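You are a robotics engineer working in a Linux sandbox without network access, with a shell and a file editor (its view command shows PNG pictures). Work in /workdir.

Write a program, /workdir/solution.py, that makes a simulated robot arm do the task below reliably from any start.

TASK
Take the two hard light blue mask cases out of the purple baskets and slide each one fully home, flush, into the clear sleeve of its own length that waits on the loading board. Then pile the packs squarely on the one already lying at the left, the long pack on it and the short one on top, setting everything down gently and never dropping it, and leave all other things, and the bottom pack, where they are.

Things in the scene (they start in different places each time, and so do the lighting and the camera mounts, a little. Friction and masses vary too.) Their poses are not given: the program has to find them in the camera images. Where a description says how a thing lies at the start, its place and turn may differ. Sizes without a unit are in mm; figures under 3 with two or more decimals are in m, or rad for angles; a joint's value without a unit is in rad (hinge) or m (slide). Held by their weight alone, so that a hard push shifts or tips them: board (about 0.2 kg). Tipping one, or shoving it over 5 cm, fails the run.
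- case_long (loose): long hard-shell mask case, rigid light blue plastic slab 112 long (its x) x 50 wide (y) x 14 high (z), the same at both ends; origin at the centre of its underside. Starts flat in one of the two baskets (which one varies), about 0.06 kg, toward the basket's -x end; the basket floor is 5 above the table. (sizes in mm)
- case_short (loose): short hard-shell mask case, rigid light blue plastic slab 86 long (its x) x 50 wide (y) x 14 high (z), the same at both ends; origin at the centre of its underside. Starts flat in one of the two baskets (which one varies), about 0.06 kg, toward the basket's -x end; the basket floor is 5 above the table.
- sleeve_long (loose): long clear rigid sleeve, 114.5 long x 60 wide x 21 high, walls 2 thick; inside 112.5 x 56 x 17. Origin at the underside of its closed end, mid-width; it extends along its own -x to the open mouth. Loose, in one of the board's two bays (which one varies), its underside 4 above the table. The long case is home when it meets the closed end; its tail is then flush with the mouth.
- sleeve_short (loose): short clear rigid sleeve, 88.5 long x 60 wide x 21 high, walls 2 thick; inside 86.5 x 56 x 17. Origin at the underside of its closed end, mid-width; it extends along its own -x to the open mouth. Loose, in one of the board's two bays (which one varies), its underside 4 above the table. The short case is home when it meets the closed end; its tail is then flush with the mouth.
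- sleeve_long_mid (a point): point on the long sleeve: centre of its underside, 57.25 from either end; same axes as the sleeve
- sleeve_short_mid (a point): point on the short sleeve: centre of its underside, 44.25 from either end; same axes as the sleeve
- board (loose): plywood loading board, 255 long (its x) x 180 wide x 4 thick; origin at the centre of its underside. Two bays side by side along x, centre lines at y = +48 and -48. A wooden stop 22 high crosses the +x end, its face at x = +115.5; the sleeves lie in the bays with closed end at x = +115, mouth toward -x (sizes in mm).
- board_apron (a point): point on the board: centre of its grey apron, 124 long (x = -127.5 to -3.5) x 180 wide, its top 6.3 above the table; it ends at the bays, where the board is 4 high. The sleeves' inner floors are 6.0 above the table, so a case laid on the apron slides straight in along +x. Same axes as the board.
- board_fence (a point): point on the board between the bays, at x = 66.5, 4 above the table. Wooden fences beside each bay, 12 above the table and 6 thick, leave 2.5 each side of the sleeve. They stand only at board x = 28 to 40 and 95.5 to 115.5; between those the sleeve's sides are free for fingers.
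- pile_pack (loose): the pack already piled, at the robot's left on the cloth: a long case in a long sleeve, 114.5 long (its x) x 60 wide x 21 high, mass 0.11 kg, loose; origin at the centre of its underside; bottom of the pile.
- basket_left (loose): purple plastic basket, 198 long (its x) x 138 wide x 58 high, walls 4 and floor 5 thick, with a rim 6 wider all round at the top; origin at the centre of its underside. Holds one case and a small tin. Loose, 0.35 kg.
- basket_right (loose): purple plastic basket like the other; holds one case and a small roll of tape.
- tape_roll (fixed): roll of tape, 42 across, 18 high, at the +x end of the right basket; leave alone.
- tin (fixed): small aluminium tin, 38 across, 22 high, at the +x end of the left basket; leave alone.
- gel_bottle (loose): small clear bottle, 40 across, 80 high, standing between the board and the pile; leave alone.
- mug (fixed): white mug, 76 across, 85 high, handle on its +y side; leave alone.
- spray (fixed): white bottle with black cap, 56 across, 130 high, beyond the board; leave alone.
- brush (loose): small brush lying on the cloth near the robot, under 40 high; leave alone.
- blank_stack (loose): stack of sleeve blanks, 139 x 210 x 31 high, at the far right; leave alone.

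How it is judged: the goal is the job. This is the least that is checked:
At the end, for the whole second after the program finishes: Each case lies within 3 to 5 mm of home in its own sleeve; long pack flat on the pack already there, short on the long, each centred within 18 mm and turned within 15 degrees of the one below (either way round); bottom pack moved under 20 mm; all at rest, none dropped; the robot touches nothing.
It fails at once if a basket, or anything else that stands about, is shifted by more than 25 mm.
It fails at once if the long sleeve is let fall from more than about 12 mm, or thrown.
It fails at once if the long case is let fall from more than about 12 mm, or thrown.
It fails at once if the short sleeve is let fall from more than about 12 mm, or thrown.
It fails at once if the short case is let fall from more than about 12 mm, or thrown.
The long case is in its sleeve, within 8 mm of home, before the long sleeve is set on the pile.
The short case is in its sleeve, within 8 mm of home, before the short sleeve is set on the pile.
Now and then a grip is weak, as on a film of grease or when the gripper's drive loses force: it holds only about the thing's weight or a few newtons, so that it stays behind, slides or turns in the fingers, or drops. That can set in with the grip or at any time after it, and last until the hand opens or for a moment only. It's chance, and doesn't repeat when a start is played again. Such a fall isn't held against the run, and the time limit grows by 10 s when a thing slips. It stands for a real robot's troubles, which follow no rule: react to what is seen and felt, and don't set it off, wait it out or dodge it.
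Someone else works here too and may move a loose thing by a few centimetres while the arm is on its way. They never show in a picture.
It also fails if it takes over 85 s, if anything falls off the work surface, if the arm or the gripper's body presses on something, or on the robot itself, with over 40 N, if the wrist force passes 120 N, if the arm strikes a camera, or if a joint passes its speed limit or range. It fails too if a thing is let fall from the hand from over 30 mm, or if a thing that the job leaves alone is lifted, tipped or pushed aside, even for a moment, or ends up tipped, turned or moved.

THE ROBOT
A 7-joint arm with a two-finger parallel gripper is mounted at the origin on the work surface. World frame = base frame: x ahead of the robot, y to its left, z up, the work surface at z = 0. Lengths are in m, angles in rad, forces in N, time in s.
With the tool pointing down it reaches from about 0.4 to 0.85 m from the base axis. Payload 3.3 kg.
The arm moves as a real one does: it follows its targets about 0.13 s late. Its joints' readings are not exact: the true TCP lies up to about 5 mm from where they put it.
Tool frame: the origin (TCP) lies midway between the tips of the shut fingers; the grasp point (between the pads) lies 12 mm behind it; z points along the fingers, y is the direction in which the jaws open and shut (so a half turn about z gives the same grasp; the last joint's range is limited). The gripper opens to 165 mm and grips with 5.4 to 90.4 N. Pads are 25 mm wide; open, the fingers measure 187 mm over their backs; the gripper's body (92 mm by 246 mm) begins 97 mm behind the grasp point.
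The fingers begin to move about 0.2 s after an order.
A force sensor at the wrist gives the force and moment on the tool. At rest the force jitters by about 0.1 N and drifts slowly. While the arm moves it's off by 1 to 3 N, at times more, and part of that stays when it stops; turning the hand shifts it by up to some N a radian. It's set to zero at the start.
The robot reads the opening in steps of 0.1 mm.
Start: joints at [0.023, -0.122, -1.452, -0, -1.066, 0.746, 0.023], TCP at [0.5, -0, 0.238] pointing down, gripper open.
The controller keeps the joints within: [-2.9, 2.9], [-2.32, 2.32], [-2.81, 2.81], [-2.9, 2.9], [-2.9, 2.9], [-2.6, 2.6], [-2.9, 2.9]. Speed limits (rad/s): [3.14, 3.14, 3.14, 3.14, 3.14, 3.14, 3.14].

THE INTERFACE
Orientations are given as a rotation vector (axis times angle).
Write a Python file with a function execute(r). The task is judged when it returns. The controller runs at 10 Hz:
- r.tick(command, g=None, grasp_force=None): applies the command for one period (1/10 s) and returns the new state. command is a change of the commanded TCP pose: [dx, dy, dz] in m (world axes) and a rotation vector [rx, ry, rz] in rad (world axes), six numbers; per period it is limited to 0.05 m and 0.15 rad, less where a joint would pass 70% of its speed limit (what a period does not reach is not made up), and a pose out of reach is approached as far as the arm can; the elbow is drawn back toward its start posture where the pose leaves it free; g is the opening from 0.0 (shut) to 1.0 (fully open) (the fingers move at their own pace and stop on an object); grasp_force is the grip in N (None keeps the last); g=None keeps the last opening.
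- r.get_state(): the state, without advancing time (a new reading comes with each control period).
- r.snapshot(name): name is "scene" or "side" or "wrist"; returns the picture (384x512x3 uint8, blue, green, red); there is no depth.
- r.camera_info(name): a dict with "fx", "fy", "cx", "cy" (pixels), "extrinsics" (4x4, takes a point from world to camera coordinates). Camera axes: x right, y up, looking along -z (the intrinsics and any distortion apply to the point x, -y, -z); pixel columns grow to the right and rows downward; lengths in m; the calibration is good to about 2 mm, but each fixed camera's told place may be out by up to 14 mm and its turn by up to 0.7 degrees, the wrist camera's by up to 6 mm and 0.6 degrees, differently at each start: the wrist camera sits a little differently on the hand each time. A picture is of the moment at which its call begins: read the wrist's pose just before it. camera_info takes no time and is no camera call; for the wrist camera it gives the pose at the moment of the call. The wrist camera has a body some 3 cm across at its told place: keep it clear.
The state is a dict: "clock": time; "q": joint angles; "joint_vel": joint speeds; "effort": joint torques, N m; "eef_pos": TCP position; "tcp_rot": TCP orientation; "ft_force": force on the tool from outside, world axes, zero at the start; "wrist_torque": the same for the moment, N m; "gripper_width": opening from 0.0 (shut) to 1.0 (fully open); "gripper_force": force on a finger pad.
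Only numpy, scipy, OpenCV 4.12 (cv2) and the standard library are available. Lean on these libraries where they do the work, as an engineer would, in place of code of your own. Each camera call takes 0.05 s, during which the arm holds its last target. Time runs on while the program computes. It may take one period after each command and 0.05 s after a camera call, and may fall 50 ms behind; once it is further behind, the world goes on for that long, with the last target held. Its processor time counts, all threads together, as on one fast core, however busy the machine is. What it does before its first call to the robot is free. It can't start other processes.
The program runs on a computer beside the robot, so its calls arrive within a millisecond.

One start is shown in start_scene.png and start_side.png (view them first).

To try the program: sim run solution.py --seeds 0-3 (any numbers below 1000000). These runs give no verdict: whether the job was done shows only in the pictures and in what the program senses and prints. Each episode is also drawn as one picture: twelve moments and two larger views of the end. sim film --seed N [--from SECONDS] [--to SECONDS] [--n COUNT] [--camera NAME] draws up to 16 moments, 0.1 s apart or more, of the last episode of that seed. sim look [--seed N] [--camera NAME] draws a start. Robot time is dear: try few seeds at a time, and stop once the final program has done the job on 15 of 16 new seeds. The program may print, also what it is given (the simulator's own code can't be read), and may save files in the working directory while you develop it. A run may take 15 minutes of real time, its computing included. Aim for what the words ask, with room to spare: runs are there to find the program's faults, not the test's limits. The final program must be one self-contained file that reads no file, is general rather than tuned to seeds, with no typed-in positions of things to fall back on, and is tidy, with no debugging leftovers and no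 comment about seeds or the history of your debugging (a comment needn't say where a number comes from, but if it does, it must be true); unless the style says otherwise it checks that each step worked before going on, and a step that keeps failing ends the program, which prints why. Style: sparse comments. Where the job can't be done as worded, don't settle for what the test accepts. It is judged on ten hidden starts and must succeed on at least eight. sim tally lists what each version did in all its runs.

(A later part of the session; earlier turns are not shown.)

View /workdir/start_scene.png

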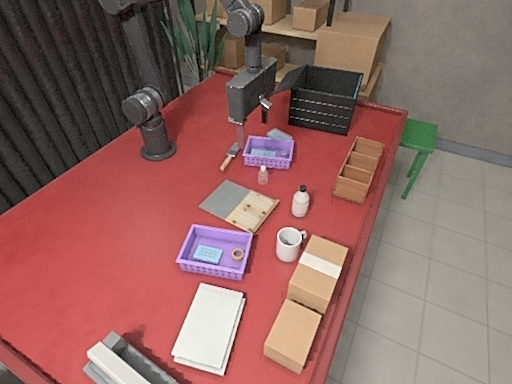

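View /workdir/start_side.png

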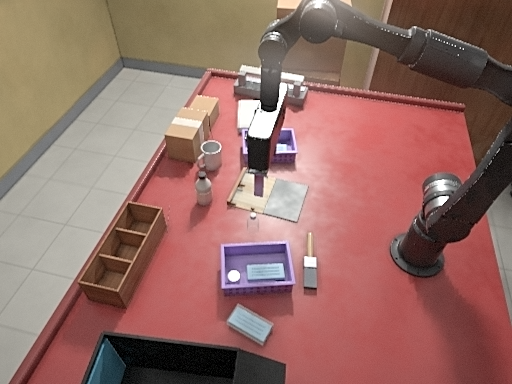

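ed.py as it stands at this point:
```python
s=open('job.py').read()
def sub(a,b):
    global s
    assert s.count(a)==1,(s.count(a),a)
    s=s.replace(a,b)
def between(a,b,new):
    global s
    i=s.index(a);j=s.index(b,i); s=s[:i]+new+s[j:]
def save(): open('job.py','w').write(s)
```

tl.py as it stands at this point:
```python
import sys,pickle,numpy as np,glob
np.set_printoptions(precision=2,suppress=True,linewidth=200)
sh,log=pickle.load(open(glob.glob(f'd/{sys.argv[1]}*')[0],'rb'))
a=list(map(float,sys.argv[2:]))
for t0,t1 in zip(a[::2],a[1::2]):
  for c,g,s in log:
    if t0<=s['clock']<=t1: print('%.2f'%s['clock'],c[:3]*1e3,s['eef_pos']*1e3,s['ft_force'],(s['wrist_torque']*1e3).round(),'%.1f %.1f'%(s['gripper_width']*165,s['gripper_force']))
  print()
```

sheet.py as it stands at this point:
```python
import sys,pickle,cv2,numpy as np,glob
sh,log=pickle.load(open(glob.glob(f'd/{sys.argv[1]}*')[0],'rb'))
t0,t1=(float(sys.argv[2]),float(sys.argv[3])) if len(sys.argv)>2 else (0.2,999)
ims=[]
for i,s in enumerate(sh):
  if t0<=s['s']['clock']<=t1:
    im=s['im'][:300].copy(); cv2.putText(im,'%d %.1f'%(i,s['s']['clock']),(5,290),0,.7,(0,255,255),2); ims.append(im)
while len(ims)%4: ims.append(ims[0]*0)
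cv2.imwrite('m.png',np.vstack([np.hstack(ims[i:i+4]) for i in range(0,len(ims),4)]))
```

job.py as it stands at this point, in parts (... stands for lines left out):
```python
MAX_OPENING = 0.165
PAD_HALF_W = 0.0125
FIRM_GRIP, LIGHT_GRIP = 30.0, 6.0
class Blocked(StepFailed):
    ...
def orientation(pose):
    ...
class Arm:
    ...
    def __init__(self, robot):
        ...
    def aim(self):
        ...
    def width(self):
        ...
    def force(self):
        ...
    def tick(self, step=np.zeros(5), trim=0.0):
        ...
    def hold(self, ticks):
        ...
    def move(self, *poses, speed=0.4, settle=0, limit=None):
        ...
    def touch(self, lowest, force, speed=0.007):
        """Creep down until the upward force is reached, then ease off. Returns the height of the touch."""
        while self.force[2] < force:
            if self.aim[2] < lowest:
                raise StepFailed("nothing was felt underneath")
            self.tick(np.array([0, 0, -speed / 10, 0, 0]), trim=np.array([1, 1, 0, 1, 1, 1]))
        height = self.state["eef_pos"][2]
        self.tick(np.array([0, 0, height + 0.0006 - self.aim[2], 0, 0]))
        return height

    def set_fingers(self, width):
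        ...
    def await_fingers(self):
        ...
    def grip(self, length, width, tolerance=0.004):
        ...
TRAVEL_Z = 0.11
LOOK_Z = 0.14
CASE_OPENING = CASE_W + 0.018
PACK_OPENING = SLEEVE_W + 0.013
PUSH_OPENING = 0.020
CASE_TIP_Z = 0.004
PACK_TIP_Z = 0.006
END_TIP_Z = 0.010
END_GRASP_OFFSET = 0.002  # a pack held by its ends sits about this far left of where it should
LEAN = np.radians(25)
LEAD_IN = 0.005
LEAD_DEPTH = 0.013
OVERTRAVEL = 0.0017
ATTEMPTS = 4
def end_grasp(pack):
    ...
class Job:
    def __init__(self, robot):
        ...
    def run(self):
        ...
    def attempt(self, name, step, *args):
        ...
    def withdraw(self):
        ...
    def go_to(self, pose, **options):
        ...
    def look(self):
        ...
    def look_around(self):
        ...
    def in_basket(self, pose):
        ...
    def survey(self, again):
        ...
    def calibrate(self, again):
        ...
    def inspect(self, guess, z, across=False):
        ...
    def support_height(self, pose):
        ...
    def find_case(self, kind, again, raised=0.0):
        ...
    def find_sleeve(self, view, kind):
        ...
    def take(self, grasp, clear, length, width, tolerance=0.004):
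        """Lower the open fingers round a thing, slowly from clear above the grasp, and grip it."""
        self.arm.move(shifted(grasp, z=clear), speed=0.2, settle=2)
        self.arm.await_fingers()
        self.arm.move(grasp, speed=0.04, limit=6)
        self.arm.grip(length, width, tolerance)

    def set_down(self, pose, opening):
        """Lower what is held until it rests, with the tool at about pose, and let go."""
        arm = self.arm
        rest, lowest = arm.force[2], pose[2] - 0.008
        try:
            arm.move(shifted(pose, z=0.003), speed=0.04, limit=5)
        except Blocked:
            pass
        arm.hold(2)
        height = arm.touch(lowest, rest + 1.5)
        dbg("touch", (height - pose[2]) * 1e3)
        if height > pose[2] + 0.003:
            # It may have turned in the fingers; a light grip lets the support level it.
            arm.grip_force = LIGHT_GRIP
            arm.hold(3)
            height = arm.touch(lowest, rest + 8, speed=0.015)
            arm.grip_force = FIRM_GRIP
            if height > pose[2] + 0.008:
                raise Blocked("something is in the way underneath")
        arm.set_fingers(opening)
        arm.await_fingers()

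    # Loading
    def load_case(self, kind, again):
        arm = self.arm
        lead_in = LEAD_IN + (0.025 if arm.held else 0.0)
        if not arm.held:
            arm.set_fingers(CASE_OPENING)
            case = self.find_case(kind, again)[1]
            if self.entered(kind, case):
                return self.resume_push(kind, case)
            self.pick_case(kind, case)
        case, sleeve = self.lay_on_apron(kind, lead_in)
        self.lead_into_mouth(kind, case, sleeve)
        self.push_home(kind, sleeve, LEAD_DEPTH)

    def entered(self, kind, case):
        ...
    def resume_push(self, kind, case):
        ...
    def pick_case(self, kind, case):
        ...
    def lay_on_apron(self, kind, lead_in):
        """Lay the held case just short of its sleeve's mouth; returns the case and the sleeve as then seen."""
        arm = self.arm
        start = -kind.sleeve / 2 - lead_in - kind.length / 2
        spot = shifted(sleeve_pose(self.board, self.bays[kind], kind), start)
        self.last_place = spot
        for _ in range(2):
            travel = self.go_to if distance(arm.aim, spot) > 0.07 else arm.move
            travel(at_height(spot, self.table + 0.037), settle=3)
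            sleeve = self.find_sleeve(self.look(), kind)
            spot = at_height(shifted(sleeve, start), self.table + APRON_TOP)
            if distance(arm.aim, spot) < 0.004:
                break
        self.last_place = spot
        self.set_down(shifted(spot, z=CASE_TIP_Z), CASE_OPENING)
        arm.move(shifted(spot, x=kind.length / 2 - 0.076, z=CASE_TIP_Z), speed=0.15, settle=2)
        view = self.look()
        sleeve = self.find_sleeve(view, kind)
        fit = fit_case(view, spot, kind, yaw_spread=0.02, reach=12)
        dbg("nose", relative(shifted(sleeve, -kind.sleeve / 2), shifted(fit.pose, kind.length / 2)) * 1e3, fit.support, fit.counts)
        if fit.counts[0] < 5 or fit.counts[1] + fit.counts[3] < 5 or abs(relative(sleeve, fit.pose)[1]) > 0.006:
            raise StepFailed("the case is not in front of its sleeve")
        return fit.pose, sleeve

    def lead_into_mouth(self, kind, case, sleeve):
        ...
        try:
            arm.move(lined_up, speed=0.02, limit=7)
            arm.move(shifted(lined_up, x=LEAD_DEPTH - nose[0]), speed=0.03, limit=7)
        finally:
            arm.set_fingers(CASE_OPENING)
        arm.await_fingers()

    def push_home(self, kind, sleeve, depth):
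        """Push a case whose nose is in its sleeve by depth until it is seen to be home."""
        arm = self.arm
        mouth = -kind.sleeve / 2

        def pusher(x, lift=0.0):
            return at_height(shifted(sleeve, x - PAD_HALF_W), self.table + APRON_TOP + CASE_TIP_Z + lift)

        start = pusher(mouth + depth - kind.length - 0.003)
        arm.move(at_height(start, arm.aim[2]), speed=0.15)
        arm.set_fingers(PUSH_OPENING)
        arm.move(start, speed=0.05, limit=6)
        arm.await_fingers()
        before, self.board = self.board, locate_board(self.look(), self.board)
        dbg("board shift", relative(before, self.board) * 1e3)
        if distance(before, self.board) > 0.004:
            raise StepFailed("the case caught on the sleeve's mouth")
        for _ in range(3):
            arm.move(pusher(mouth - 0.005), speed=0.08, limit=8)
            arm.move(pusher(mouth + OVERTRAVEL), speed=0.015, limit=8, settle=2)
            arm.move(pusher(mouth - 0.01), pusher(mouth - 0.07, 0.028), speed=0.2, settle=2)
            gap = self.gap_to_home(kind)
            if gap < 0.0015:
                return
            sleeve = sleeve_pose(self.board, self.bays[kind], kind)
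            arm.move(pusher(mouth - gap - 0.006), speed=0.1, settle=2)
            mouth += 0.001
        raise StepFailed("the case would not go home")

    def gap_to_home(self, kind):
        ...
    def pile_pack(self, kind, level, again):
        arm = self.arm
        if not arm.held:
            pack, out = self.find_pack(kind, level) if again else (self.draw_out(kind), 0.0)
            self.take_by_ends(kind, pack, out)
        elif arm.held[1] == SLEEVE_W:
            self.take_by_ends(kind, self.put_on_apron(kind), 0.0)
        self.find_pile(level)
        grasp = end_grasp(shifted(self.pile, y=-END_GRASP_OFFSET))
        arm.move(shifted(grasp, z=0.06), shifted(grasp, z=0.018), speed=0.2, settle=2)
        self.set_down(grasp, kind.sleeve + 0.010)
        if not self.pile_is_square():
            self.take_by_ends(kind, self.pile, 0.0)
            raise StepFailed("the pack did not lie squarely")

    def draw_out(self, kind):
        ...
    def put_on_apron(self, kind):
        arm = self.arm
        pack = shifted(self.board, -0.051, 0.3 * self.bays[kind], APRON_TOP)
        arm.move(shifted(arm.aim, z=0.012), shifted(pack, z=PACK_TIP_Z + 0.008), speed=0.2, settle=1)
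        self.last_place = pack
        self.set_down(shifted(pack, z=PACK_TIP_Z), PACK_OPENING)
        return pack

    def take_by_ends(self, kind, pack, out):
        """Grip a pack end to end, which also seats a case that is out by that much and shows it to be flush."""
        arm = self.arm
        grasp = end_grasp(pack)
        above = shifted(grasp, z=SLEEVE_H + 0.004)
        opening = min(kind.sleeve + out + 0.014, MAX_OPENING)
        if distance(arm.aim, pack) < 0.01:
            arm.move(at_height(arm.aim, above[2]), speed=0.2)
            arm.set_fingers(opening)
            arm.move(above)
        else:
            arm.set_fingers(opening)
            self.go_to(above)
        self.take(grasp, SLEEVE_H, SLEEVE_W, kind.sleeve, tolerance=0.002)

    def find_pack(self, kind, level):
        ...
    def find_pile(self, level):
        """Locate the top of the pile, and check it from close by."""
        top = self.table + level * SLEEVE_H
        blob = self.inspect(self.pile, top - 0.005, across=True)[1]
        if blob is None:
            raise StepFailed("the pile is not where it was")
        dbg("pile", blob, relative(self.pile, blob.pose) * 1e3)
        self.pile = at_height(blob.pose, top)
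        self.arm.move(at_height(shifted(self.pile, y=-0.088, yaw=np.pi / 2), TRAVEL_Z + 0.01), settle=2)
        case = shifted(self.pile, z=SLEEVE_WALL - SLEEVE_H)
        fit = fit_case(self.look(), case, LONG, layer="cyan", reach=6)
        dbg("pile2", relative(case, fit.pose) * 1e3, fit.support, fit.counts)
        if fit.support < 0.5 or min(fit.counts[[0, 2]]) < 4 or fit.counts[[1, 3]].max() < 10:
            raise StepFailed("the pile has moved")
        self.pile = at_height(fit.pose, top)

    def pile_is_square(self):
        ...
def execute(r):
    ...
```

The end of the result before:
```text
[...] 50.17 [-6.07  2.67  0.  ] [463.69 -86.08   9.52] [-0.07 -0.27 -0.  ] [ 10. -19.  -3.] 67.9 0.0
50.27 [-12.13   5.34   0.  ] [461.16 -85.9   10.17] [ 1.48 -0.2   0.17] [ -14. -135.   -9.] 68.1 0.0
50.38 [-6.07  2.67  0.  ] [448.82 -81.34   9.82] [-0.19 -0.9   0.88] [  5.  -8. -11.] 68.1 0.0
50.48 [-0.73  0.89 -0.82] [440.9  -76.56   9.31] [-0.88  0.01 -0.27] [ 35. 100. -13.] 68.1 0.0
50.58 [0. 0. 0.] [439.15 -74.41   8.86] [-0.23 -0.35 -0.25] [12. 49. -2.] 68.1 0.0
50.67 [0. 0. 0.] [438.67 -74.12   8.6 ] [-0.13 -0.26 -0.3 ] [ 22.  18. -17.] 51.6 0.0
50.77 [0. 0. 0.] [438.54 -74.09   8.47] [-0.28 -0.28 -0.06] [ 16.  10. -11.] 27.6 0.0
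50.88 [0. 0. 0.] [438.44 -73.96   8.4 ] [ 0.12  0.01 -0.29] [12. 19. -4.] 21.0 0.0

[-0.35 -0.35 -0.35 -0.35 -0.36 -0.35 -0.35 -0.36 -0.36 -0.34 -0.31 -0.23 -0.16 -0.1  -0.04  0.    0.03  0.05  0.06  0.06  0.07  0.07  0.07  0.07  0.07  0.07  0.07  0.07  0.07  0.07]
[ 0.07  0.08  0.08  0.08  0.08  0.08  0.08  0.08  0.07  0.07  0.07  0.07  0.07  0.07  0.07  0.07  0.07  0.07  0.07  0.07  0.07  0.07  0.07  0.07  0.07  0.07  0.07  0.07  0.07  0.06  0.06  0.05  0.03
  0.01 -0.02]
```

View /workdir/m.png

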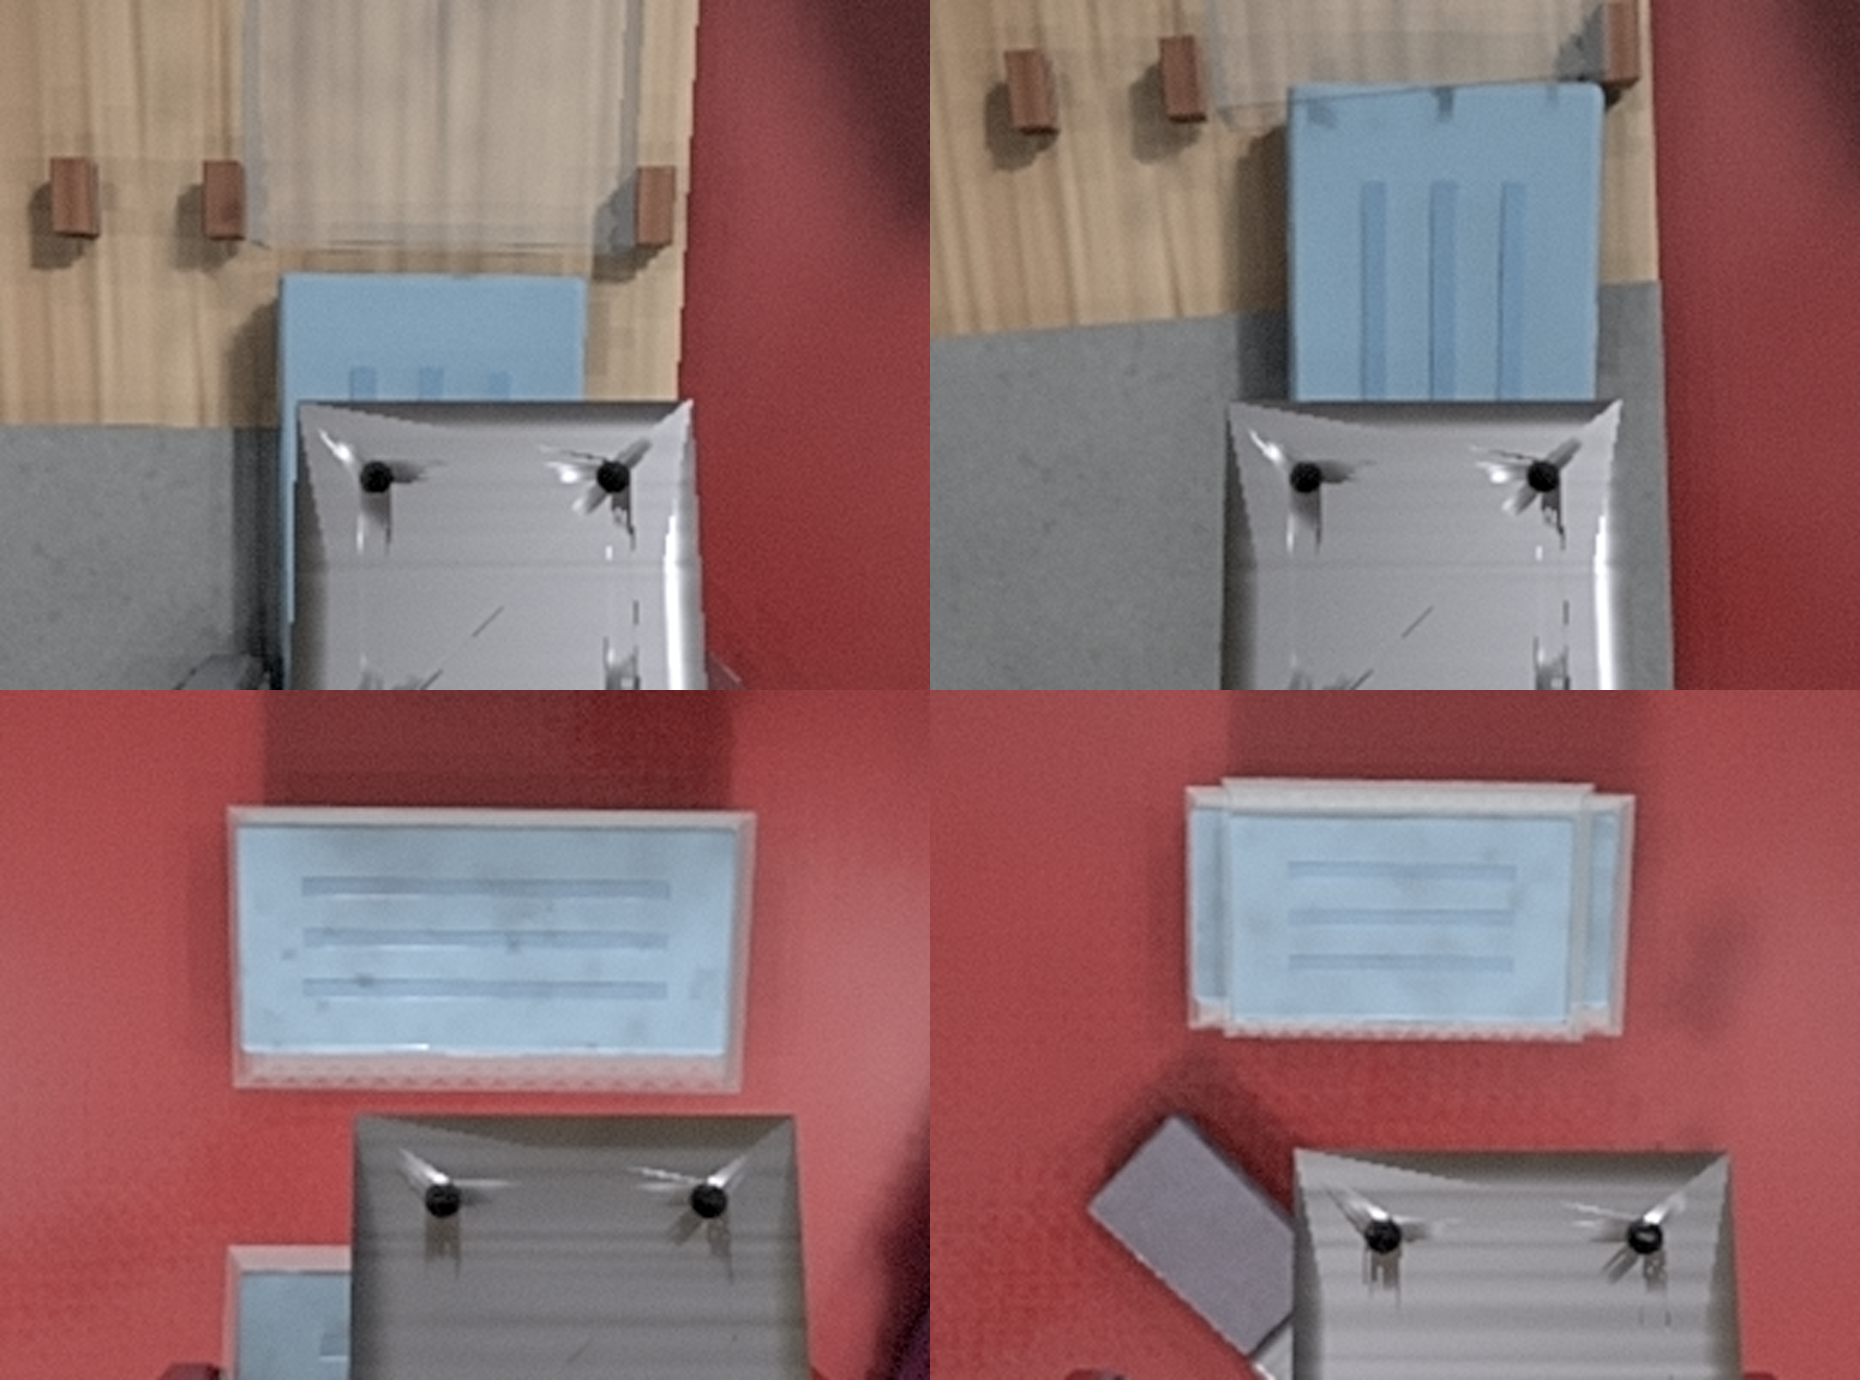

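```bash
cd /workdir; python3 - <<'E'
from ed import *
between("        self.set_down(shifted(spot, z=CASE_TIP_Z)","    def push_home",'''        self.set_down(shifted(spot, z=CASE_TIP_Z), CASE_OPENING, sink=0.0025)
        return spot

    def lead_into_mouth(self, kind, case):
        """Regrip the case far enough back to see its nose, and slide that in, leaving room to push from behind."""
        arm = self.arm
        arm.move(shifted(case, x=kind.length / 2 - 0.076, z=CASE_TIP_Z), speed=0.15, settle=1)
        try:
            arm.grip(2 * PAD_HALF_W, CASE_W)
            view = self.look()
            sleeve = self.find_sleeve(view, kind)
            fit = fit_case(view, case, kind, yaw_spread=0.01, reach=12)
            nose = relative(shifted(sleeve, x=-kind.sleeve / 2), shifted(fit.pose, x=kind.length / 2))
            dbg("nose", nose * 1e3, fit.support, fit.counts)
            if fit.counts[0] < 5 or abs(nose[1]) > 0.006:
                raise StepFailed("the case is not in front of its sleeve")
            lined_up = shifted(arm.aim, y=-nose[1], z=0.0005)
            arm.move(lined_up, speed=0.02, limit=7)
            arm.move(np.r_[shifted(lined_up, x=LEAD_DEPTH - nose[0])[:3], sleeve[3]], speed=0.03, limit=7)
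        finally:
            arm.set_fingers(CASE_OPENING)
        arm.await_fingers()
        return sleeve

''')
sub('''        case, sleeve = self.lay_on_apron(kind, lead_in)
        self.lead_into_mouth(kind, case, sleeve)
''','''        sleeve = self.lead_into_mouth(kind, self.lay_on_apron(kind, lead_in))
''')
sub("mouth; returns the case and the sleeve as then seen.","mouth; returns where.")
sub("def set_down(self, pose, opening):","def set_down(self, pose, opening, sink):")
sub('''about pose, and let go."""''','''about pose, and let go.

        More than sink below the pose, the thing has slid up and the fingertips would scrape as they open.
        """''')
sub('''        arm.set_fingers(opening)
        arm.await_fingers()

    # Loading''','''        if height < pose[2] - sink:
            arm.move(shifted(arm.aim, z=0.002), settle=1)
        arm.set_fingers(opening)
        arm.await_fingers()

    # Loading''')
sub("PACK_TIP_Z), PACK_OPENING)","PACK_TIP_Z), PACK_OPENING, sink=0.004)")
sub("kind.sleeve + 0.010)","kind.sleeve + 0.010, sink=0.005)")
sub("height + 0.0006","height + 0.001")
sub("fit_case(self.look(), case, LONG, layer","fit_case(self.look(), case, LONG._replace(length=blob.length), layer")
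sub("fit.support < 0.5 or min(fit.counts[[0, 2]]) < 4 or fit.counts[[1, 3]].max() < 10","fit.counts[[0, 2]].max() < 6 or fit.counts[[1, 3]].max() < 12")
save()
E
cat vis.py job.py tail.py > dev.py; sim run dev.py --seeds 100-107 > o.txt; cut -c1-170 o.txt | grep -v -e ' board \[' -e ' case Blob' -e close -e ' pile B' -e mount -e drawn
```

```text
seed 100: ran (80.78 s, 0.12 s of it while the program computed)
  peaks (forces smoothed over 0.04 s; joint_speed as a share of its limit): {'wrist_N': 10.19, 'joint_speed': 0.54}
  printed:
     14.6 touch 0.6288
     15.8 nose [-4.5165  0.3947  2.356   1.2488] 1.0 [16  8  0  8]
    18.7 s, loading the long case: the fingers are blocked
     25.4 touch -0.052
     26.6 nose [-4.2893 -0.3452  2.4593  5.1797] 1.0 [16  8  0  8]
     28.8 board shift [-0.2375  0.1114 -0.3728  5.7453]
     31.6 home [  0.1365   0.3243  -0.0411 -10.8062] 1.0 [ 0 14 16 14] [ 0.5364 -0.0891 -0.0017 -0.1491]
     35.9 touch -1.4831
     42.7 pile2 [ 0.2033 -0.247   0.0594 -3.8189] 1.0 [16 36 16 36]
     45.5 touch -1.06
     47.5 piled Blob(pose=([0.4078, 0.3814, 0.027 , 0.3652]), length=0.11165227741003036, width=0.051715537905693054, whole=np.True_) [-1.2739  1.1707  8.     -7.6271]
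     56.9 touch 0.8619
     58.3 nose [-5.1917  0.448   2.2373 -1.1233] 1.0 [16  8  0  7]
     60.3 board shift [-0.21    0.0506  0.022  -0.8915]
     62.8 home [ 1.2076 -1.5989 -0.0421  5.5321] 1.0 [ 0 14 16 14] [ 0.5365 -0.0884 -0.002  -0.1493]
     67.7 touch -5.9212
     74.7 pile2 [ 0.243   0.2427  0.1289 -6.0364] 0.7308 [16  8 16 36]
     77.6 touch -1.4108
     79.4 piled Blob(pose=([0.4074, 0.3812, 0.048 , 0.3673]), length=0.10492846369743347, width=0.052169643342494965, whole=np.True_) [-0.5314  0.535   8.      1.1857]
    Both packs are piled.
    log 021_e16c
seed 101: ran (69.51 s, 0.06 s of it while the program computed)
  peaks (forces smoothed over 0.04 s; joint_speed as a share of its limit): {'wrist_N': 9.56, 'joint_speed': 0.53}
  printed:
     14.6 touch 0.6397
     15.8 nose [-4.7036  0.2918  2.5183  3.0684] 1.0 [16  7  0  7]
     18.0 board shift [-0.0051  0.4134 -0.4505 -1.0511]
     20.8 home [-0.0048  0.4318 -0.0302  2.1949] 1.0 [ 0 14 16 14] [ 0.5815 -0.0721 -0.0019 -0.104 ]
     25.1 touch -1.4663
     31.8 pile2 [ 0.4866 -0.506   0.0213 -4.4862] 1.0 [16 36 16 36]
     34.8 touch -1.6618
     36.8 piled Blob(pose=([0.5046, 0.3623, 0.0271, 0.0441]), length=0.1123158410191536, width=0.05072200298309326, whole=np.True_) [-1.9151  0.4885  8.      0.9557]
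     46.7 touch 0.8471
     48.1 nose [-4.6312  0.1741  2.2204 -3.2061] 1.0 [16  7  0  7]
     50.0 board shift [-0.1908  0.0587  0.0038  0.9671]
     52.5 home [ 0.0564  0.4979 -0.0467  6.3772] 1.0 [ 0 14 16 14] [ 0.5826 -0.073  -0.0016 -0.1051]
     56.9 touch -1.5047
     63.5 pile2 [ 0.3858 -0.3514  0.0819  4.1935] 0.6827 [16  3 16 36]
     66.4 touch -1.4985
     68.2 piled Blob(pose=([0.5042, 0.3622, 0.0481, 0.0476]), length=0.10544653236865997, width=0.05117475241422653, whole=np.True_) [-0.621   0.8417  8.      0.835 ]
    Both packs are piled.
    log 020_4d40
seed 102: ran (68.37 s, 0.12 s of it while the program computed)
  peaks (forces smoothed over 0.04 s; joint_speed as a share of its limit): {'wrist_N': 10.96, 'joint_speed': 0.55}
  printed:
     15.6 touch 0.6256
     16.8 nose [-4.8806  0.9297  2.3402 -3.1398] 1.0 [16  4  0  4]
     19.0 board shift [-0.1959  0.3651 -0.304  -2.2594]
     21.8 home [ 0.6403 -0.2917 -0.0371  1.495 ] 1.0 [ 0 12 16 13] [ 0.5079  0.0207 -0.0019  0.0509]
     26.0 touch -1.4087
     32.4 pile2 [ 0.6235 -0.5778  0.03    0.0232] 1.0 [16 36 16  4]
     35.3 touch -1.8322
     37.3 piled Blob(pose=([ 0.3483,  0.2794,  0.0269, -0.119 ]), length=0.11253072321414948, width=0.050703730434179306, whole=np.True_) [-1.5119 -2.6604  8.      0.5509
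     45.6 touch 0.6537
     47.0 nose [-4.4131  0.2929  1.751  -0.4956] 1.0 [16  4  0  4]
     48.9 board shift [-0.0554  0.0295 -0.0106 -0.4743]
     51.4 home [ 0.9284 -0.6628 -0.0383 -3.2425] 1.0 [ 0 12 16 12] [ 0.5088  0.02   -0.0018  0.0508]
     55.7 touch -1.4382
     62.1 pile2 [ 0.3836 -0.3428  0.0283  6.8678] 1.0 [16 36 16  5]
     65.2 touch -1.8827
     67.0 piled Blob(pose=([ 0.3475,  0.2764,  0.0479, -0.1116]), length=0.10555283725261688, width=0.05051925405859947, whole=np.True_) [-0.7386 -1.8179  8.      2.2738]
    Both packs are piled.
    log 019_9e68
seed 103: ran (47.66 s, 0.06 s of it while the program computed)
  peaks (forces smoothed over 0.04 s; joint_speed as a share of its limit): {'wrist_N': 23.69, 'joint_speed': 0.54}
  printed:
     15.5 touch 0.454
     16.7 nose [-4.4262 -0.2457  2.3555 -6.1682] 1.0 [16 18  0  7]
     18.9 board shift [ 0.1248  0.3032 -1.7281  0.1321]
     21.7 home [ 0.4382  0.7859 -0.0362 -1.1441] 1.0 [ 0 14 16 14] [ 0.4902 -0.1042 -0.0023  0.1164]
     25.3 touch 6.9022
    29.1 s, piling the long pack: the hand ran into something
     32.2 protrusion 0.0
    34.9 s, piling the long pack: the hand ran into something
     37.9 protrusion 0.0
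    40.6 s, piling the long pack: the hand ran into something
     43.7 protrusion 0.0
    46.4 s, piling the long pack: the hand ran into something
    Stopped: piling the long pack failed 4 times
    log 018_716d
seed 104: ran (68.4 s, 0.05 s of it while the program computed)
  peaks (forces smoothed over 0.04 s; joint_speed as a share of its limit): {'wrist_N': 10.69, 'joint_speed': 0.57}
  printed:
     15.2 touch 0.7054
     16.4 nose [-4.6649  0.3937  2.3454 -2.0269] 1.0 [16  8  0  7]
     18.6 board shift [ 0.1001  0.2481 -1.1123 -0.4906]
     21.4 home [ 0.1203  1.0996 -0.0391  0.9499] 1.0 [ 0 14 16 14] [ 0.4846 -0.0364 -0.0017 -0.1161]
     25.6 touch -1.4371
     32.2 pile2 [ 0.2265 -0.2819  0.0085  9.4352] 1.0 [16 36 16 36]
     35.1 touch -1.565
     37.1 piled Blob(pose=([ 0.4479,  0.3556,  0.0269, -0.1665]), length=0.11288172006607056, width=0.051403824239969254, whole=np.True_) [-1.1012  0.7867  8.      1.7819
     45.6 touch 0.6234
     47.0 nose [-4.7343  0.2542  2.276   2.833 ] 1.0 [16  7  0  7]
     49.0 board shift [-0.0759  0.0936 -0.0463 -0.8738]
     51.4 home [ 0.5111 -0.6089 -0.0456  3.9008] 1.0 [ 0 14 16 14] [ 0.4842 -0.0358 -0.002  -0.1144]
     55.7 touch -1.4661
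     62.3 pile2 [ 0.4302 -0.3934 -0.0283  5.0285] 1.0 [16 36 16 36]
     65.2 touch -1.9061
     67.0 piled Blob(pose=([ 0.4476,  0.3547,  0.0479, -0.1717]), length=0.10546763986349106, width=0.051303885877132416, whole=np.True_) [-0.361   0.0486  8.     -8.1777
    Both packs are piled.
    log 022_ab92
seed 105: ran (69.97 s, 0.12 s of it while the program computed)
  peaks (forces smoothed over 0.04 s; joint_speed as a share of its limit): {'wrist_N': 10.85, 'joint_speed': 0.53}
  printed:
     14.8 touch 0.5122
     16.1 nose [-4.7364  0.4226  2.3439  3.1275] 1.0 [16 18  0  5]
     18.2 board shift [-0.1206  0.2897 -0.0017 -1.0579]
     21.1 home [ 1.0802  0.2756 -0.0382  5.0752] 0.975 [ 0 12 16 11] [ 0.5346  0.0299 -0.0019  0.1421]
     25.3 touch -1.4015
     31.9 pile2 [ 0.2407 -0.7796  0.0044 -2.9639] 1.0 [16 36 16 36]
     34.7 touch -0.802
     36.6 piled Blob(pose=([0.3597, 0.4154, 0.0269, 0.8625]), length=0.1130700334906578, width=0.05206102877855301, whole=np.True_) [-2.4973  1.8753  8.      7.5863]
     46.3 touch 1.0532
     47.6 nose [-4.5494  0.6473  2.033   0.9452] 1.0 [16 18  0  5]
     49.6 board shift [-0.0639  0.1262 -0.0429 -0.3923]
     52.0 home [ 1.1926  1.4175 -0.0373  8.1429] 1.0 [ 0 12 16 12] [ 0.5337  0.0302 -0.0018  0.145 ]
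     57.0 touch -6.1045
     63.9 pile2 [0.1664 0.3971 0.1    9.4943] 0.6538 [10  6 16 36]
     66.8 touch -0.7812
     68.7 piled Blob(pose=([0.3587, 0.415 , 0.0479, 0.8647]), length=0.10587836802005768, width=0.053864628076553345, whole=np.True_) [-0.8518  1.2638  8.     -0.0383]
    Both packs are piled.
    log 024_ca0f
seed 106: ran (68.63 s, 0.07 s of it while the program computed)
  peaks (forces smoothed over 0.04 s; joint_speed as a share of its limit): {'wrist_N': 9.89, 'joint_speed': 0.53}
  printed:
     14.4 touch 0.6486
     15.6 nose [-4.7748  0.2436  2.5395  3.8823] 1.0 [16 18  0  6]
     17.8 board shift [-0.0004  0.1386 -0.7932  1.7162]
     20.6 home [ 0.5422  0.0262 -0.0445 -5.7094] 1.0 [ 0 12 16 13] [ 0.5922 -0.0127 -0.0021 -0.0102]
     24.9 touch -1.4908
     31.3 pile2 [ 0.0209 -0.6378 -0.0045  4.7899] 1.0 [16 36 16 36]
     34.3 touch -2.1743
     36.3 piled Blob(pose=([ 0.4296,  0.3046,  0.027 , -0.109 ]), length=0.11190053075551987, width=0.04973402991890907, whole=np.True_) [-0.4922 -0.3684  8.      2.3026]
     45.7 touch 0.8694
     47.1 nose [-4.436   0.2692  2.3584  2.4576] 0.85 [16 18  0  0]
     49.0 board shift [0.0726 0.0366 0.056  0.111 ]
     51.5 home [ 0.9516 -2.0682 -0.04   -0.685 ] 1.0 [ 0 12 16 12] [ 0.5922 -0.0122 -0.0018 -0.009 ]
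     55.9 touch -1.5271
     62.4 pile2 [-0.1412 -0.8498 -0.0215  1.5864] 1.0 [16 36 16 36]
     65.5 touch -1.9578
     67.3 piled Blob(pose=([ 0.4286,  0.3011,  0.048 , -0.1089]), length=0.10515686124563217, width=0.05037949979305267, whole=np.True_) [-0.2122 -2.1421  8.      1.076 ]
    Both packs are piled.
    log 023_7361
seed 107: ran (69.12 s, 0.07 s of it while the program computed)
  peaks (forces smoothed over 0.04 s; joint_speed as a share of its limit): {'wrist_N': 10.47, 'joint_speed': 0.54}
  printed:
     16.1 touch 0.9887
     17.3 nose [-4.809   0.4501  2.6266 -2.9591] 1.0 [16 16  0  6]
     19.5 board shift [-0.0949  0.5528 -0.1056  0.8227]
     22.3 home [-0.1042  1.0213 -0.0281  9.4297] 1.0 [ 0 13 16 13] [ 0.5385  0.0714 -0.002   0.0893]
     26.5 touch -1.3489
     33.1 pile2 [ 0.1627 -0.4182  0.0248 -0.3312] 1.0 [16 36 16 36]
     36.2 touch -2.1953
     38.2 piled Blob(pose=([ 0.3627,  0.4052,  0.027 , -0.041 ]), length=0.11216556280851364, width=0.05098439007997513, whole=np.True_) [-1.5132 -0.5517  8.      2.8852]
     46.5 touch 0.4465
     47.9 nose [-4.8276  0.5112  1.9247 -1.0501] 1.0 [16  6  0  6]
     49.8 board shift [-0.1644  0.0479 -0.0109 -1.2182]
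     52.3 home [ 0.274  -0.22   -0.0459 -4.9958] 1.0 [ 0 13 16 13] [ 0.5396  0.072  -0.0016  0.093 ]
     56.6 touch -1.4753
     63.1 pile2 [ 0.43   -0.4675  0.0207  7.8512] 1.0 [16 36 16 36]
     66.0 touch -1.7849
     67.8 piled Blob(pose=([ 0.3622,  0.401 ,  0.048 , -0.0347]), length=0.10503873229026794, width=0.050782833248376846, whole=np.True_) [-0.4725 -2.7054  8.      1.6667
    Both packs are piled.
    log 025_6c00
8 run
```

```bash
cd /workdir; python3 tl.py 018 22.9 26.3 28.4 29.3| cut -c1-120; python3 tl.py 021 15.4 18.7 66.8 68.6| cut -c1-120; grep -A22 'seed 103' o.txt | cut -c1-300 | grep case; python3 - <<'E'
import pickle,glob
for f in sorted(glob.glob('d/0*')):
  sh,log=pickle.load(open(f,'rb')); ev=[];on=False
  for i,(c,g,s) in enumerate(log):
    w=g==0 and s['gripper_width']>.2 and .5<s['gripper_force']<25 and abs(log[i-1][2]['gripper_width']-s['gripper_width'])<.003
    if w and not on: ev.append([round(s['clock'],1),0,0])
    if w: ev[-1][1]+=1; ev[-1][2]=round(s['gripper_force'],1)
    on=w
  print(f,ev)
E
python3 sheet.py 018 20 33
```

View /workdir/m.png

```text
22.91 [ 0.53 -0.28 -3.28] [542.96 -49.28  26.82] [-0.27  0.15  0.08] [ 3. 14.  8.] 73.0 0.0
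23.01 [-0.35 -0.19 -3.77] [545.39 -49.74  24.7 ] [0.1  0.66 0.45] [ -3. -13.   1.] 73.0 0.0
23.11 [-1.2  -0.03 -4.25] [545.41 -49.94  20.64] [ 0.4   0.57 -0.31] [  2. -16. -10.] 73.0 0.0
23.21 [-1.2   0.04 -4.05] [542.91 -50.    15.88] [-0.02  0.6  -0.36] [ 2.  6. -9.] 73.0 0.0
23.31 [-0.33  0.06 -3.61] [541.39 -50.16  11.35] [-0.49 -0.29 -0.64] [ 1. 17.  0.] 73.0 0.0
23.41 [0. 0. 0.] [540.71 -50.25   7.81] [ 0.02 -0.61 -0.55] [-3.  7. -3.] 73.0 0.0
23.51 [0. 0. 0.] [540.54 -50.35   6.59] [ 0.09  0.19 -0.34] [ 1.  3. -3.] 73.0 0.0
23.61 [0. 0. 0.] [540.72 -50.48   6.44] [0.07 0.4  0.13] [77. 25. -3.] 59.7 30.0
23.71 [0. 0. 0.] [540.77 -50.47   6.47] [-0.41  0.22  0.26] [ 59. 125.  -9.] 59.7 30.0
23.81 [0. 0. 6.] [540.77 -50.49   6.5 ] [-0.09  0.23  0.04] [46. 37. 12.] 59.8 12.6
23.91 [-4.34 -1.92  5.93] [540.29 -50.7    7.94] [ 1.12  0.88 -1.28] [ 106. -102.    9.] 60.0 1.7
24.01 [-13.01  -5.75  -0.21] [537.02 -52.61  14.36] [ 0.89  0.36 -0.05] [ 117. -114.    7.] 59.8 1.6
24.11 [-17.35  -7.67  -0.28] [527.76 -57.47  18.07] [ 3.69  1.25 -0.75] [ 150. -402.   -3.] 59.6 30.0
24.21 [-17.35  -7.67  -0.28] [511.53 -64.38  18.42] [ 1.09  1.62 -1.39] [  78. -123.   13.] 59.6 30.0
24.31 [-17.35  -7.67  -0.28] [494.32 -71.94  18.31] [ 0.28  1.19 -1.96] [  69. -120.   12.] 59.6 30.0
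24.41 [-17.35  -7.67  -0.28] [477.09 -79.64  18.14] [ 0.69 -0.48 -1.21] [  53. -119.   22.] 59.6 30.0
24.51 [-13.01  -5.75  -0.21] [460.02 -87.14  17.92] [ 0.27  0.09 -1.67] [ 35. -56.  11.] 59.6 30.0
24.61 [-4.34 -1.92 -0.07] [445.18 -93.79  17.66] [ 0.22 -0.12 -1.61] [ 29. -69.  22.] 59.6 30.0
24.71 [0. 0. 0.] [438.17 -97.19  17.29] [-0.27  0.29 -1.19] [ 55. -50.  17.] 59.6 30.0
24.81 [ 0.27  0.65 -2.25] [437.4  -97.68  16.91] [-0.4   0.24  1.28] [ 29. -83.  -8.] 59.6 30.0
24.91 [ 0.16  0.65 -2.12] [437.42 -97.7   16.81] [-1.17 -0.24 13.66] [165. 285.   1.] 59.6 30.0
25.01 [-0.44 -1.88  5.07] [437.41 -97.68  16.83] [-1.52 -0.76  9.8 ] [  6. 324.  -2.] 59.6 30.0
25.11 [ 0.16  0.65 -1.13] [437.48 -97.61  16.95] [ 0.07 -0.14  0.57] [-47. -19. -16.] 59.6 30.0
25.21 [0. 0. 0.] [437.5  -97.38  16.89] [-0.01 -0.66  2.74] [-118.   -2.  -21.] 59.6 30.0
25.31 [ 0.    0.   -0.17] [437.51 -97.29  16.87] [-0.08 -0.81  4.17] [-186.   16.  -35.] 59.6 30.0
25.41 [-0.03 -0.14  0.42] [437.5  -97.28  16.84] [-0.28 -0.77  4.76] [-389.   30.  -57.] 59.8 6.0
25.51 [-0.03 -0.15  0.38] [437.5  -97.23  16.84] [-0.43 -1.13  4.88] [-453.   47.  -44.] 59.8 6.0
25.61 [-0.03 -0.16  0.37] [437.48 -97.2   16.81] [-0.28 -1.36  4.66] [-513.   57.  -38.] 59.8 6.0
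25.71 [-0.02 -0.17 -1.5 ] [437.45 -97.04  16.81] [ 1.   -1.05  6.19] [-517. -256.  -30.] 59.8 6.0
25.81 [-0.01 -0.23 -1.5 ] [437.44 -97.01  16.56] [ 0.12 -1.05 10.79] [-337.  -14.  -10.] 59.8 6.0
25.91 [0.   0.   2.67] [437.47 -97.03  16.21] [ 0.11 -0.97 10.26] [-312.  -29.   -3.] 59.8 6.0
26.01 [0. 0. 0.] [437.4  -97.03  16.2 ] [ 1.13 -0.88  5.66] [-374. -310.   -9.] 59.6 30.0
26.11 [0. 0. 0.] [437.43 -97.    16.24] [ 1.47 -1.06  4.56] [-390. -409.  -13.] 59.6 30.0
26.21 [0. 0. 0.] [434.29 -95.74  15.88] [-1.66  0.37 -0.19] [ 19. 119.  -6.] 70.3 0.0

28.41 [0. 0. 0.] [436.59 -94.79  35.62] [-0.46  1.17 -0.65] [-622.  -30.   -6.] 128.5 0.0
28.51 [0. 0. 0.] [436.4  -93.89  34.63] [-0.4   0.8   0.04] [-618.  -56.  -22.] 128.5 0.0
28.61 [ 0.39  0.37 -3.38] [436.51 -93.18  34.16] [0.05 0.34 0.09] [-625.  -65.  -21.] 128.5 0.0
28.71 [ 0.35  0.12 -3.21] [436.62 -92.34  32.51] [-0.75  1.27 -0.03] [-616.  -44.   -1.] 128.5 0.0
28.81 [ 0.31 -0.17 -3.55] [438.34 -92.64  29.91] [-0.53  1.09  1.08] [-628.  -77.  -27.] 128.5 0.0
28.91 [-0.29 -0.07 -3.87] [438.98 -92.55  26.55] [-1.06  0.34  5.18] [-212. -317.  -30.] 128.5 2.9
29.01 [-0.51 -0.1  -3.92] [439.82 -92.37  24.32] [-3.69 -3.41 20.58] [ 440. -592.   20.] 128.5 14.0
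29.11 [2.31 0.47 8.58] [440.   -92.39  24.15] [-4.06 -4.28 22.72] [ 545. -618.   35.] 128.5 15.8
29.21 [0. 0. 0.] [440.12 -92.23  24.68] [-3.73 -0.97 11.01] [ 66.  -4. 170.] 128.5 7.9

15.47 [0. 0. 0.] [463.27 -28.64   8.69] [0.12 1.28 0.43] [107.  -1.   1.] 68.1 0.0
15.57 [0. 0. 0.] [463.24 -28.9    8.59] [-0.25 -1.08  0.22] [-101.   25.   -2.] 51.6 0.0
15.68 [0. 0. 0.] [463.21 -28.93   8.57] [0.09 0.02 1.02] [-2. -1.  5.] 49.6 29.9
15.78 [0. 0. 0.] [463.21 -28.93   8.56] [0.14 0.05 1.26] [  1. -24.  10.] 49.6 29.9
15.93 [-0.07 -0.81  0.41] [463.02 -29.33   8.43] [-0.01  0.38  0.39] [50.  6. -1.] 49.9 1.1
16.02 [ 2.95 -0.69 -0.05] [462.98 -30.04   8.47] [0.03 0.15 0.26] [33. 30.  8.] 49.9 1.0
16.12 [ 2.95 -0.55  0.07] [463.49 -30.72   7.92] [-0.98 -0.08  0.14] [22. 80. -0.] 49.9 1.0
16.23 [ 3.52 -0.45  0.31] [466.83 -31.41   8.22] [-0.4  -0.06  0.48] [22. 42.  1.] 49.9 1.0
16.32 [ 3.36 -0.36  0.2 ] [470.86 -32.14   8.83] [-0.23  0.    0.22] [12. 22.  2.] 49.9 1.0
16.43 [ 2.97 -0.25 -0.01] [474.59 -32.68   9.15] [ 0.2  -0.17  0.57] [-3. 23. -3.] 49.9 1.0
16.52 [ 2.67 -0.21 -0.12] [477.81 -33.01   9.27] [-0.08  0.23  0.04] [ 2. 22. -1.] 49.9 1.0
16.62 [0. 0. 0.] [480.5  -33.24   9.23] [0.49 0.69 0.11] [ 4. -3.  7.] 49.9 1.0
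16.73 [0. 0. 0.] [481.18 -33.3    9.16] [0.04 0.15 0.19] [-4. 21.  0.] 49.9 1.0
16.82 [0. 0. 0.] [481.39 -33.32   9.2 ] [0.15 0.24 0.12] [17.  7. -2.] 63.5 0.0
16.93 [0. 0. 0.] [481.4  -33.38   9.2 ] [0.01 0.43 0.15] [ 6. 10.  2.] 67.5 0.0
17.02 [-6.26  1.03  0.  ] [481.47 -33.36   9.42] [0.37 0.41 0.22] [ 7. -9.  5.] 67.9 0.0
17.12 [-12.51   2.05   0.  ] [479.46 -33.5   10.18] [0.93 0.47 1.47] [   3. -152.    9.] 68.1 0.0
17.23 [-12.51   2.05   0.  ] [467.04 -33.21   9.81] [ 1.12 -1.58 -0.03] [-192.    6.   -0.] 68.1 0.0
17.32 [-12.51   2.05   0.  ] [452.83 -30.59   9.72] [0.54 0.02 0.32] [25. -2.  0.] 68.1 0.0
17.43 [-6.26  1.03  0.  ] [440.77 -28.19   9.73] [-1.17 -0.58  0.36] [ 8. 89. -4.] 68.1 0.0
17.52 [-0.34  0.65 -0.82] [433.86 -25.96   9.55] [-1.16  0.35  0.03] [13. 99.  5.] 68.1 0.0
17.62 [0. 0. 0.] [431.88 -24.77   9.02] [-0.26  0.18  0.01] [-6. 40. -1.] 68.1 0.0
17.73 [0. 0. 0.] [431.39 -24.6    8.66] [ 0.02 -0.12  0.49] [-91.  67.  -5.] 51.6 0.3
17.82 [0. 0. 0.] [431.41 -24.56   8.67] [0.18 0.06 1.1 ] [ 25. -14.   5.] 49.3 30.0
17.93 [0. 0. 0.] [431.47 -24.54   8.67] [ 0.08 -0.22  1.35] [-60. -26.   1.] 49.3 30.0
18.02 [0. 0. 0.] [431.42 -24.53   8.64] [ 0.02 -0.04  1.74] [-59. -32.   5.] 49.3 30.0
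18.12 [0. 0. 0.] [431.43 -24.5    8.66] [ 0.02 -0.16  2.08] [-75. -30.   4.] 49.3 30.0
18.23 [0. 0. 0.] [431.43 -24.51   8.64] [ 0.05 -0.1   2.43] [-77. -30.   5.] 49.3 30.0
18.32 [0. 0. 0.] [431.44 -24.49   8.62] [ 0.05 -0.24  3.02] [-88. -33.  10.] 49.3 30.0
18.43 [0. 0. 0.] [431.42 -24.49   8.63] [ 0.06 -0.32  3.29] [-98. -33.   6.] 49.3 30.0
18.52 [0. 0. 0.] [431.44 -24.49   8.63] [ 0.04 -0.13  3.58] [-98. -32.   8.] 49.3 30.0
18.62 [0. 0. 0.] [431.42 -24.5    8.63] [-0.15 -0.22  4.18] [-107.  -27.    4.] 49.3 30.0

66.88 [-0.2  0.  -0.7] [484.29 -95.     9.56] [-0.52  0.65  0.51] [ 84. -10.   6.] 59.8 2.3
66.97 [-0.14 -0.01 -0.7 ] [483.98 -95.11   8.71] [-0.22  0.17  0.6 ] [ 67. -18.   3.] 59.8 2.3
67.08 [-0.04  0.03 -0.7 ] [483.72 -95.33   7.95] [-0.15  0.36  0.7 ] [83. -9.  7.] 59.8 2.3
67.17 [ 0.06  0.11 -0.7 ] [483.52 -95.53   7.21] [-0.63  0.36  0.66] [65. -8.  1.] 59.8 2.3
67.28 [ 0.12  0.18 -0.7 ] [483.48 -95.62   6.47] [-0.68  0.31  0.37] [67.  3.  2.] 60.0 2.3
67.38 [ 0.14  0.21 -0.7 ] [483.56 -95.59   5.78] [-0.59  0.06  0.14] [40. 11. 10.] 60.0 2.3
67.47 [ 0.11  0.2  -0.7 ] [483.67 -95.58   5.1 ] [-0.41  0.09  0.44] [-4. 24.  9.] 59.8 2.3
67.58 [ 0.07  0.2  -0.7 ] [483.75 -95.59   4.4 ] [-0.48  0.02  1.84] [71. 32.  8.] 59.8 3.4
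67.67 [0.   0.   1.18] [484.14 -95.61   4.42] [-0.51 -0.13  2.75] [98. 62. 17.] 60.0 2.4
67.78 [0. 0. 2.] [484.14 -95.64   4.36] [-0.23  0.    2.84] [85. 48.  7.] 60.0 2.3
67.88 [0. 0. 0.] [484.05 -95.59   4.39] [-0.1  -0.35  2.64] [ 66. -21.  -3.] 60.0 2.2
67.97 [0. 0. 0.] [483.86 -95.45   4.43] [-0.2  -0.48  1.02] [ 38. -17.   2.] 59.8 1.9
68.08 [0. 0. 0.] [483.35 -95.2    4.48] [ 0.   -0.1  -0.14] [ -3. -12.  -5.] 59.8 2.2
68.17 [0. 0. 0.] [482.27 -94.75   4.82] [-0.29  0.38  0.15] [14.  1.  3.] 70.5 0.0
68.28 [0. 0. 0.] [482.32 -94.49   5.38] [-0.21  0.13 -0.51] [ 8. 14. -2.] 72.7 0.0
68.38 [0.   0.   7.98] [482.82 -94.36   6.86] [ 0.26  0.43 -1.49] [ 4. -4.  1.] 73.0 0.0
68.47 [ 0.    0.   15.96] [482.88 -94.27  13.66] [-0.52 -0.29 -0.93] [12. 30. -3.] 73.0 0.0
68.58 [0.   0.   7.98] [484.   -94.45  26.31] [ 0.77 -0.58  1.19] [ 2. -8. -3.] 73.0 0.0

      8.3 case Blob(pose=([ 0.5981,  0.2549,  0.0169, -0.129 ]), length=0.10994504392147064, width=0.04980999603867531, whole=np.True_) Fit(pose=([ 0.5981,  0.2558,  0.0028, -0.1285]), support=(1.0), counts=([16, 37, 16, 37])) -0.0037 1.0
     32.2 case Blob(pose=([ 0.4491, -0.0941,  0.0182,  0.1072]), length=0.11237692832946777, width=0.05402902141213417, whole=np.True_) Fit(pose=([ 0.4492, -0.0934,  0.0061,  0.1102]), support=(0.8207547169811321), counts=([16, 37, 16, 18])) -0.0039 0.9057
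     37.9 case Blob(pose=([ 0.452 , -0.0933,  0.0182,  0.1008]), length=0.11210418492555618, width=0.05397116020321846, whole=np.True_) Fit(pose=([ 0.4521, -0.0925,  0.0061,  0.1017]), support=(0.8207547169811321), counts=([16, 37, 16, 18])) -0.004 0.9245
     43.7 case Blob(pose=([ 0.4553, -0.0924,  0.0182,  0.0896]), length=0.11118084192276001, width=0.05418846756219864, whole=np.True_) Fit(pose=([ 0.4554, -0.0915,  0.0061,  0.0934]), support=(0.8584905660377359), counts=([16, 37, 16, 22])) -0.0041 0.9245
d/004_bf27.pk []
d/005_3a89.pk []
d/006_02ee.pk []
d/007_f437.pk []
d/008_3217.pk [[11.4, 3, 1.5], [41.8, 46, 17.8]]
d/009_fbd5.pk []
d/010_344a.pk [[33.9, 1, 9.4]]
d/011_5347.pk []
d/012_9746.pk []
d/013_1d0d.pk []
d/014_344a.pk []
d/015_5347.pk []
d/016_21f3.pk [[43.1, 45, 9.0], [49.0, 8, 11.9]]
d/017_2f10.pk [[12.6, 26, 20.8]]
d/018_716d.pk [[23.8, 3, 1.6], [25.4, 6, 6.0]]
d/019_9e68.pk []
d/020_4d40.pk []
d/021_e16c.pk [[15.9, 7, 1.0], [65.5, 25, 2.2]]
d/022_ab92.pk []
d/023_7361.pk []
d/024_ca0f.pk [[54.7, 26, 4.0]]
d/025_6c00.pk []
```

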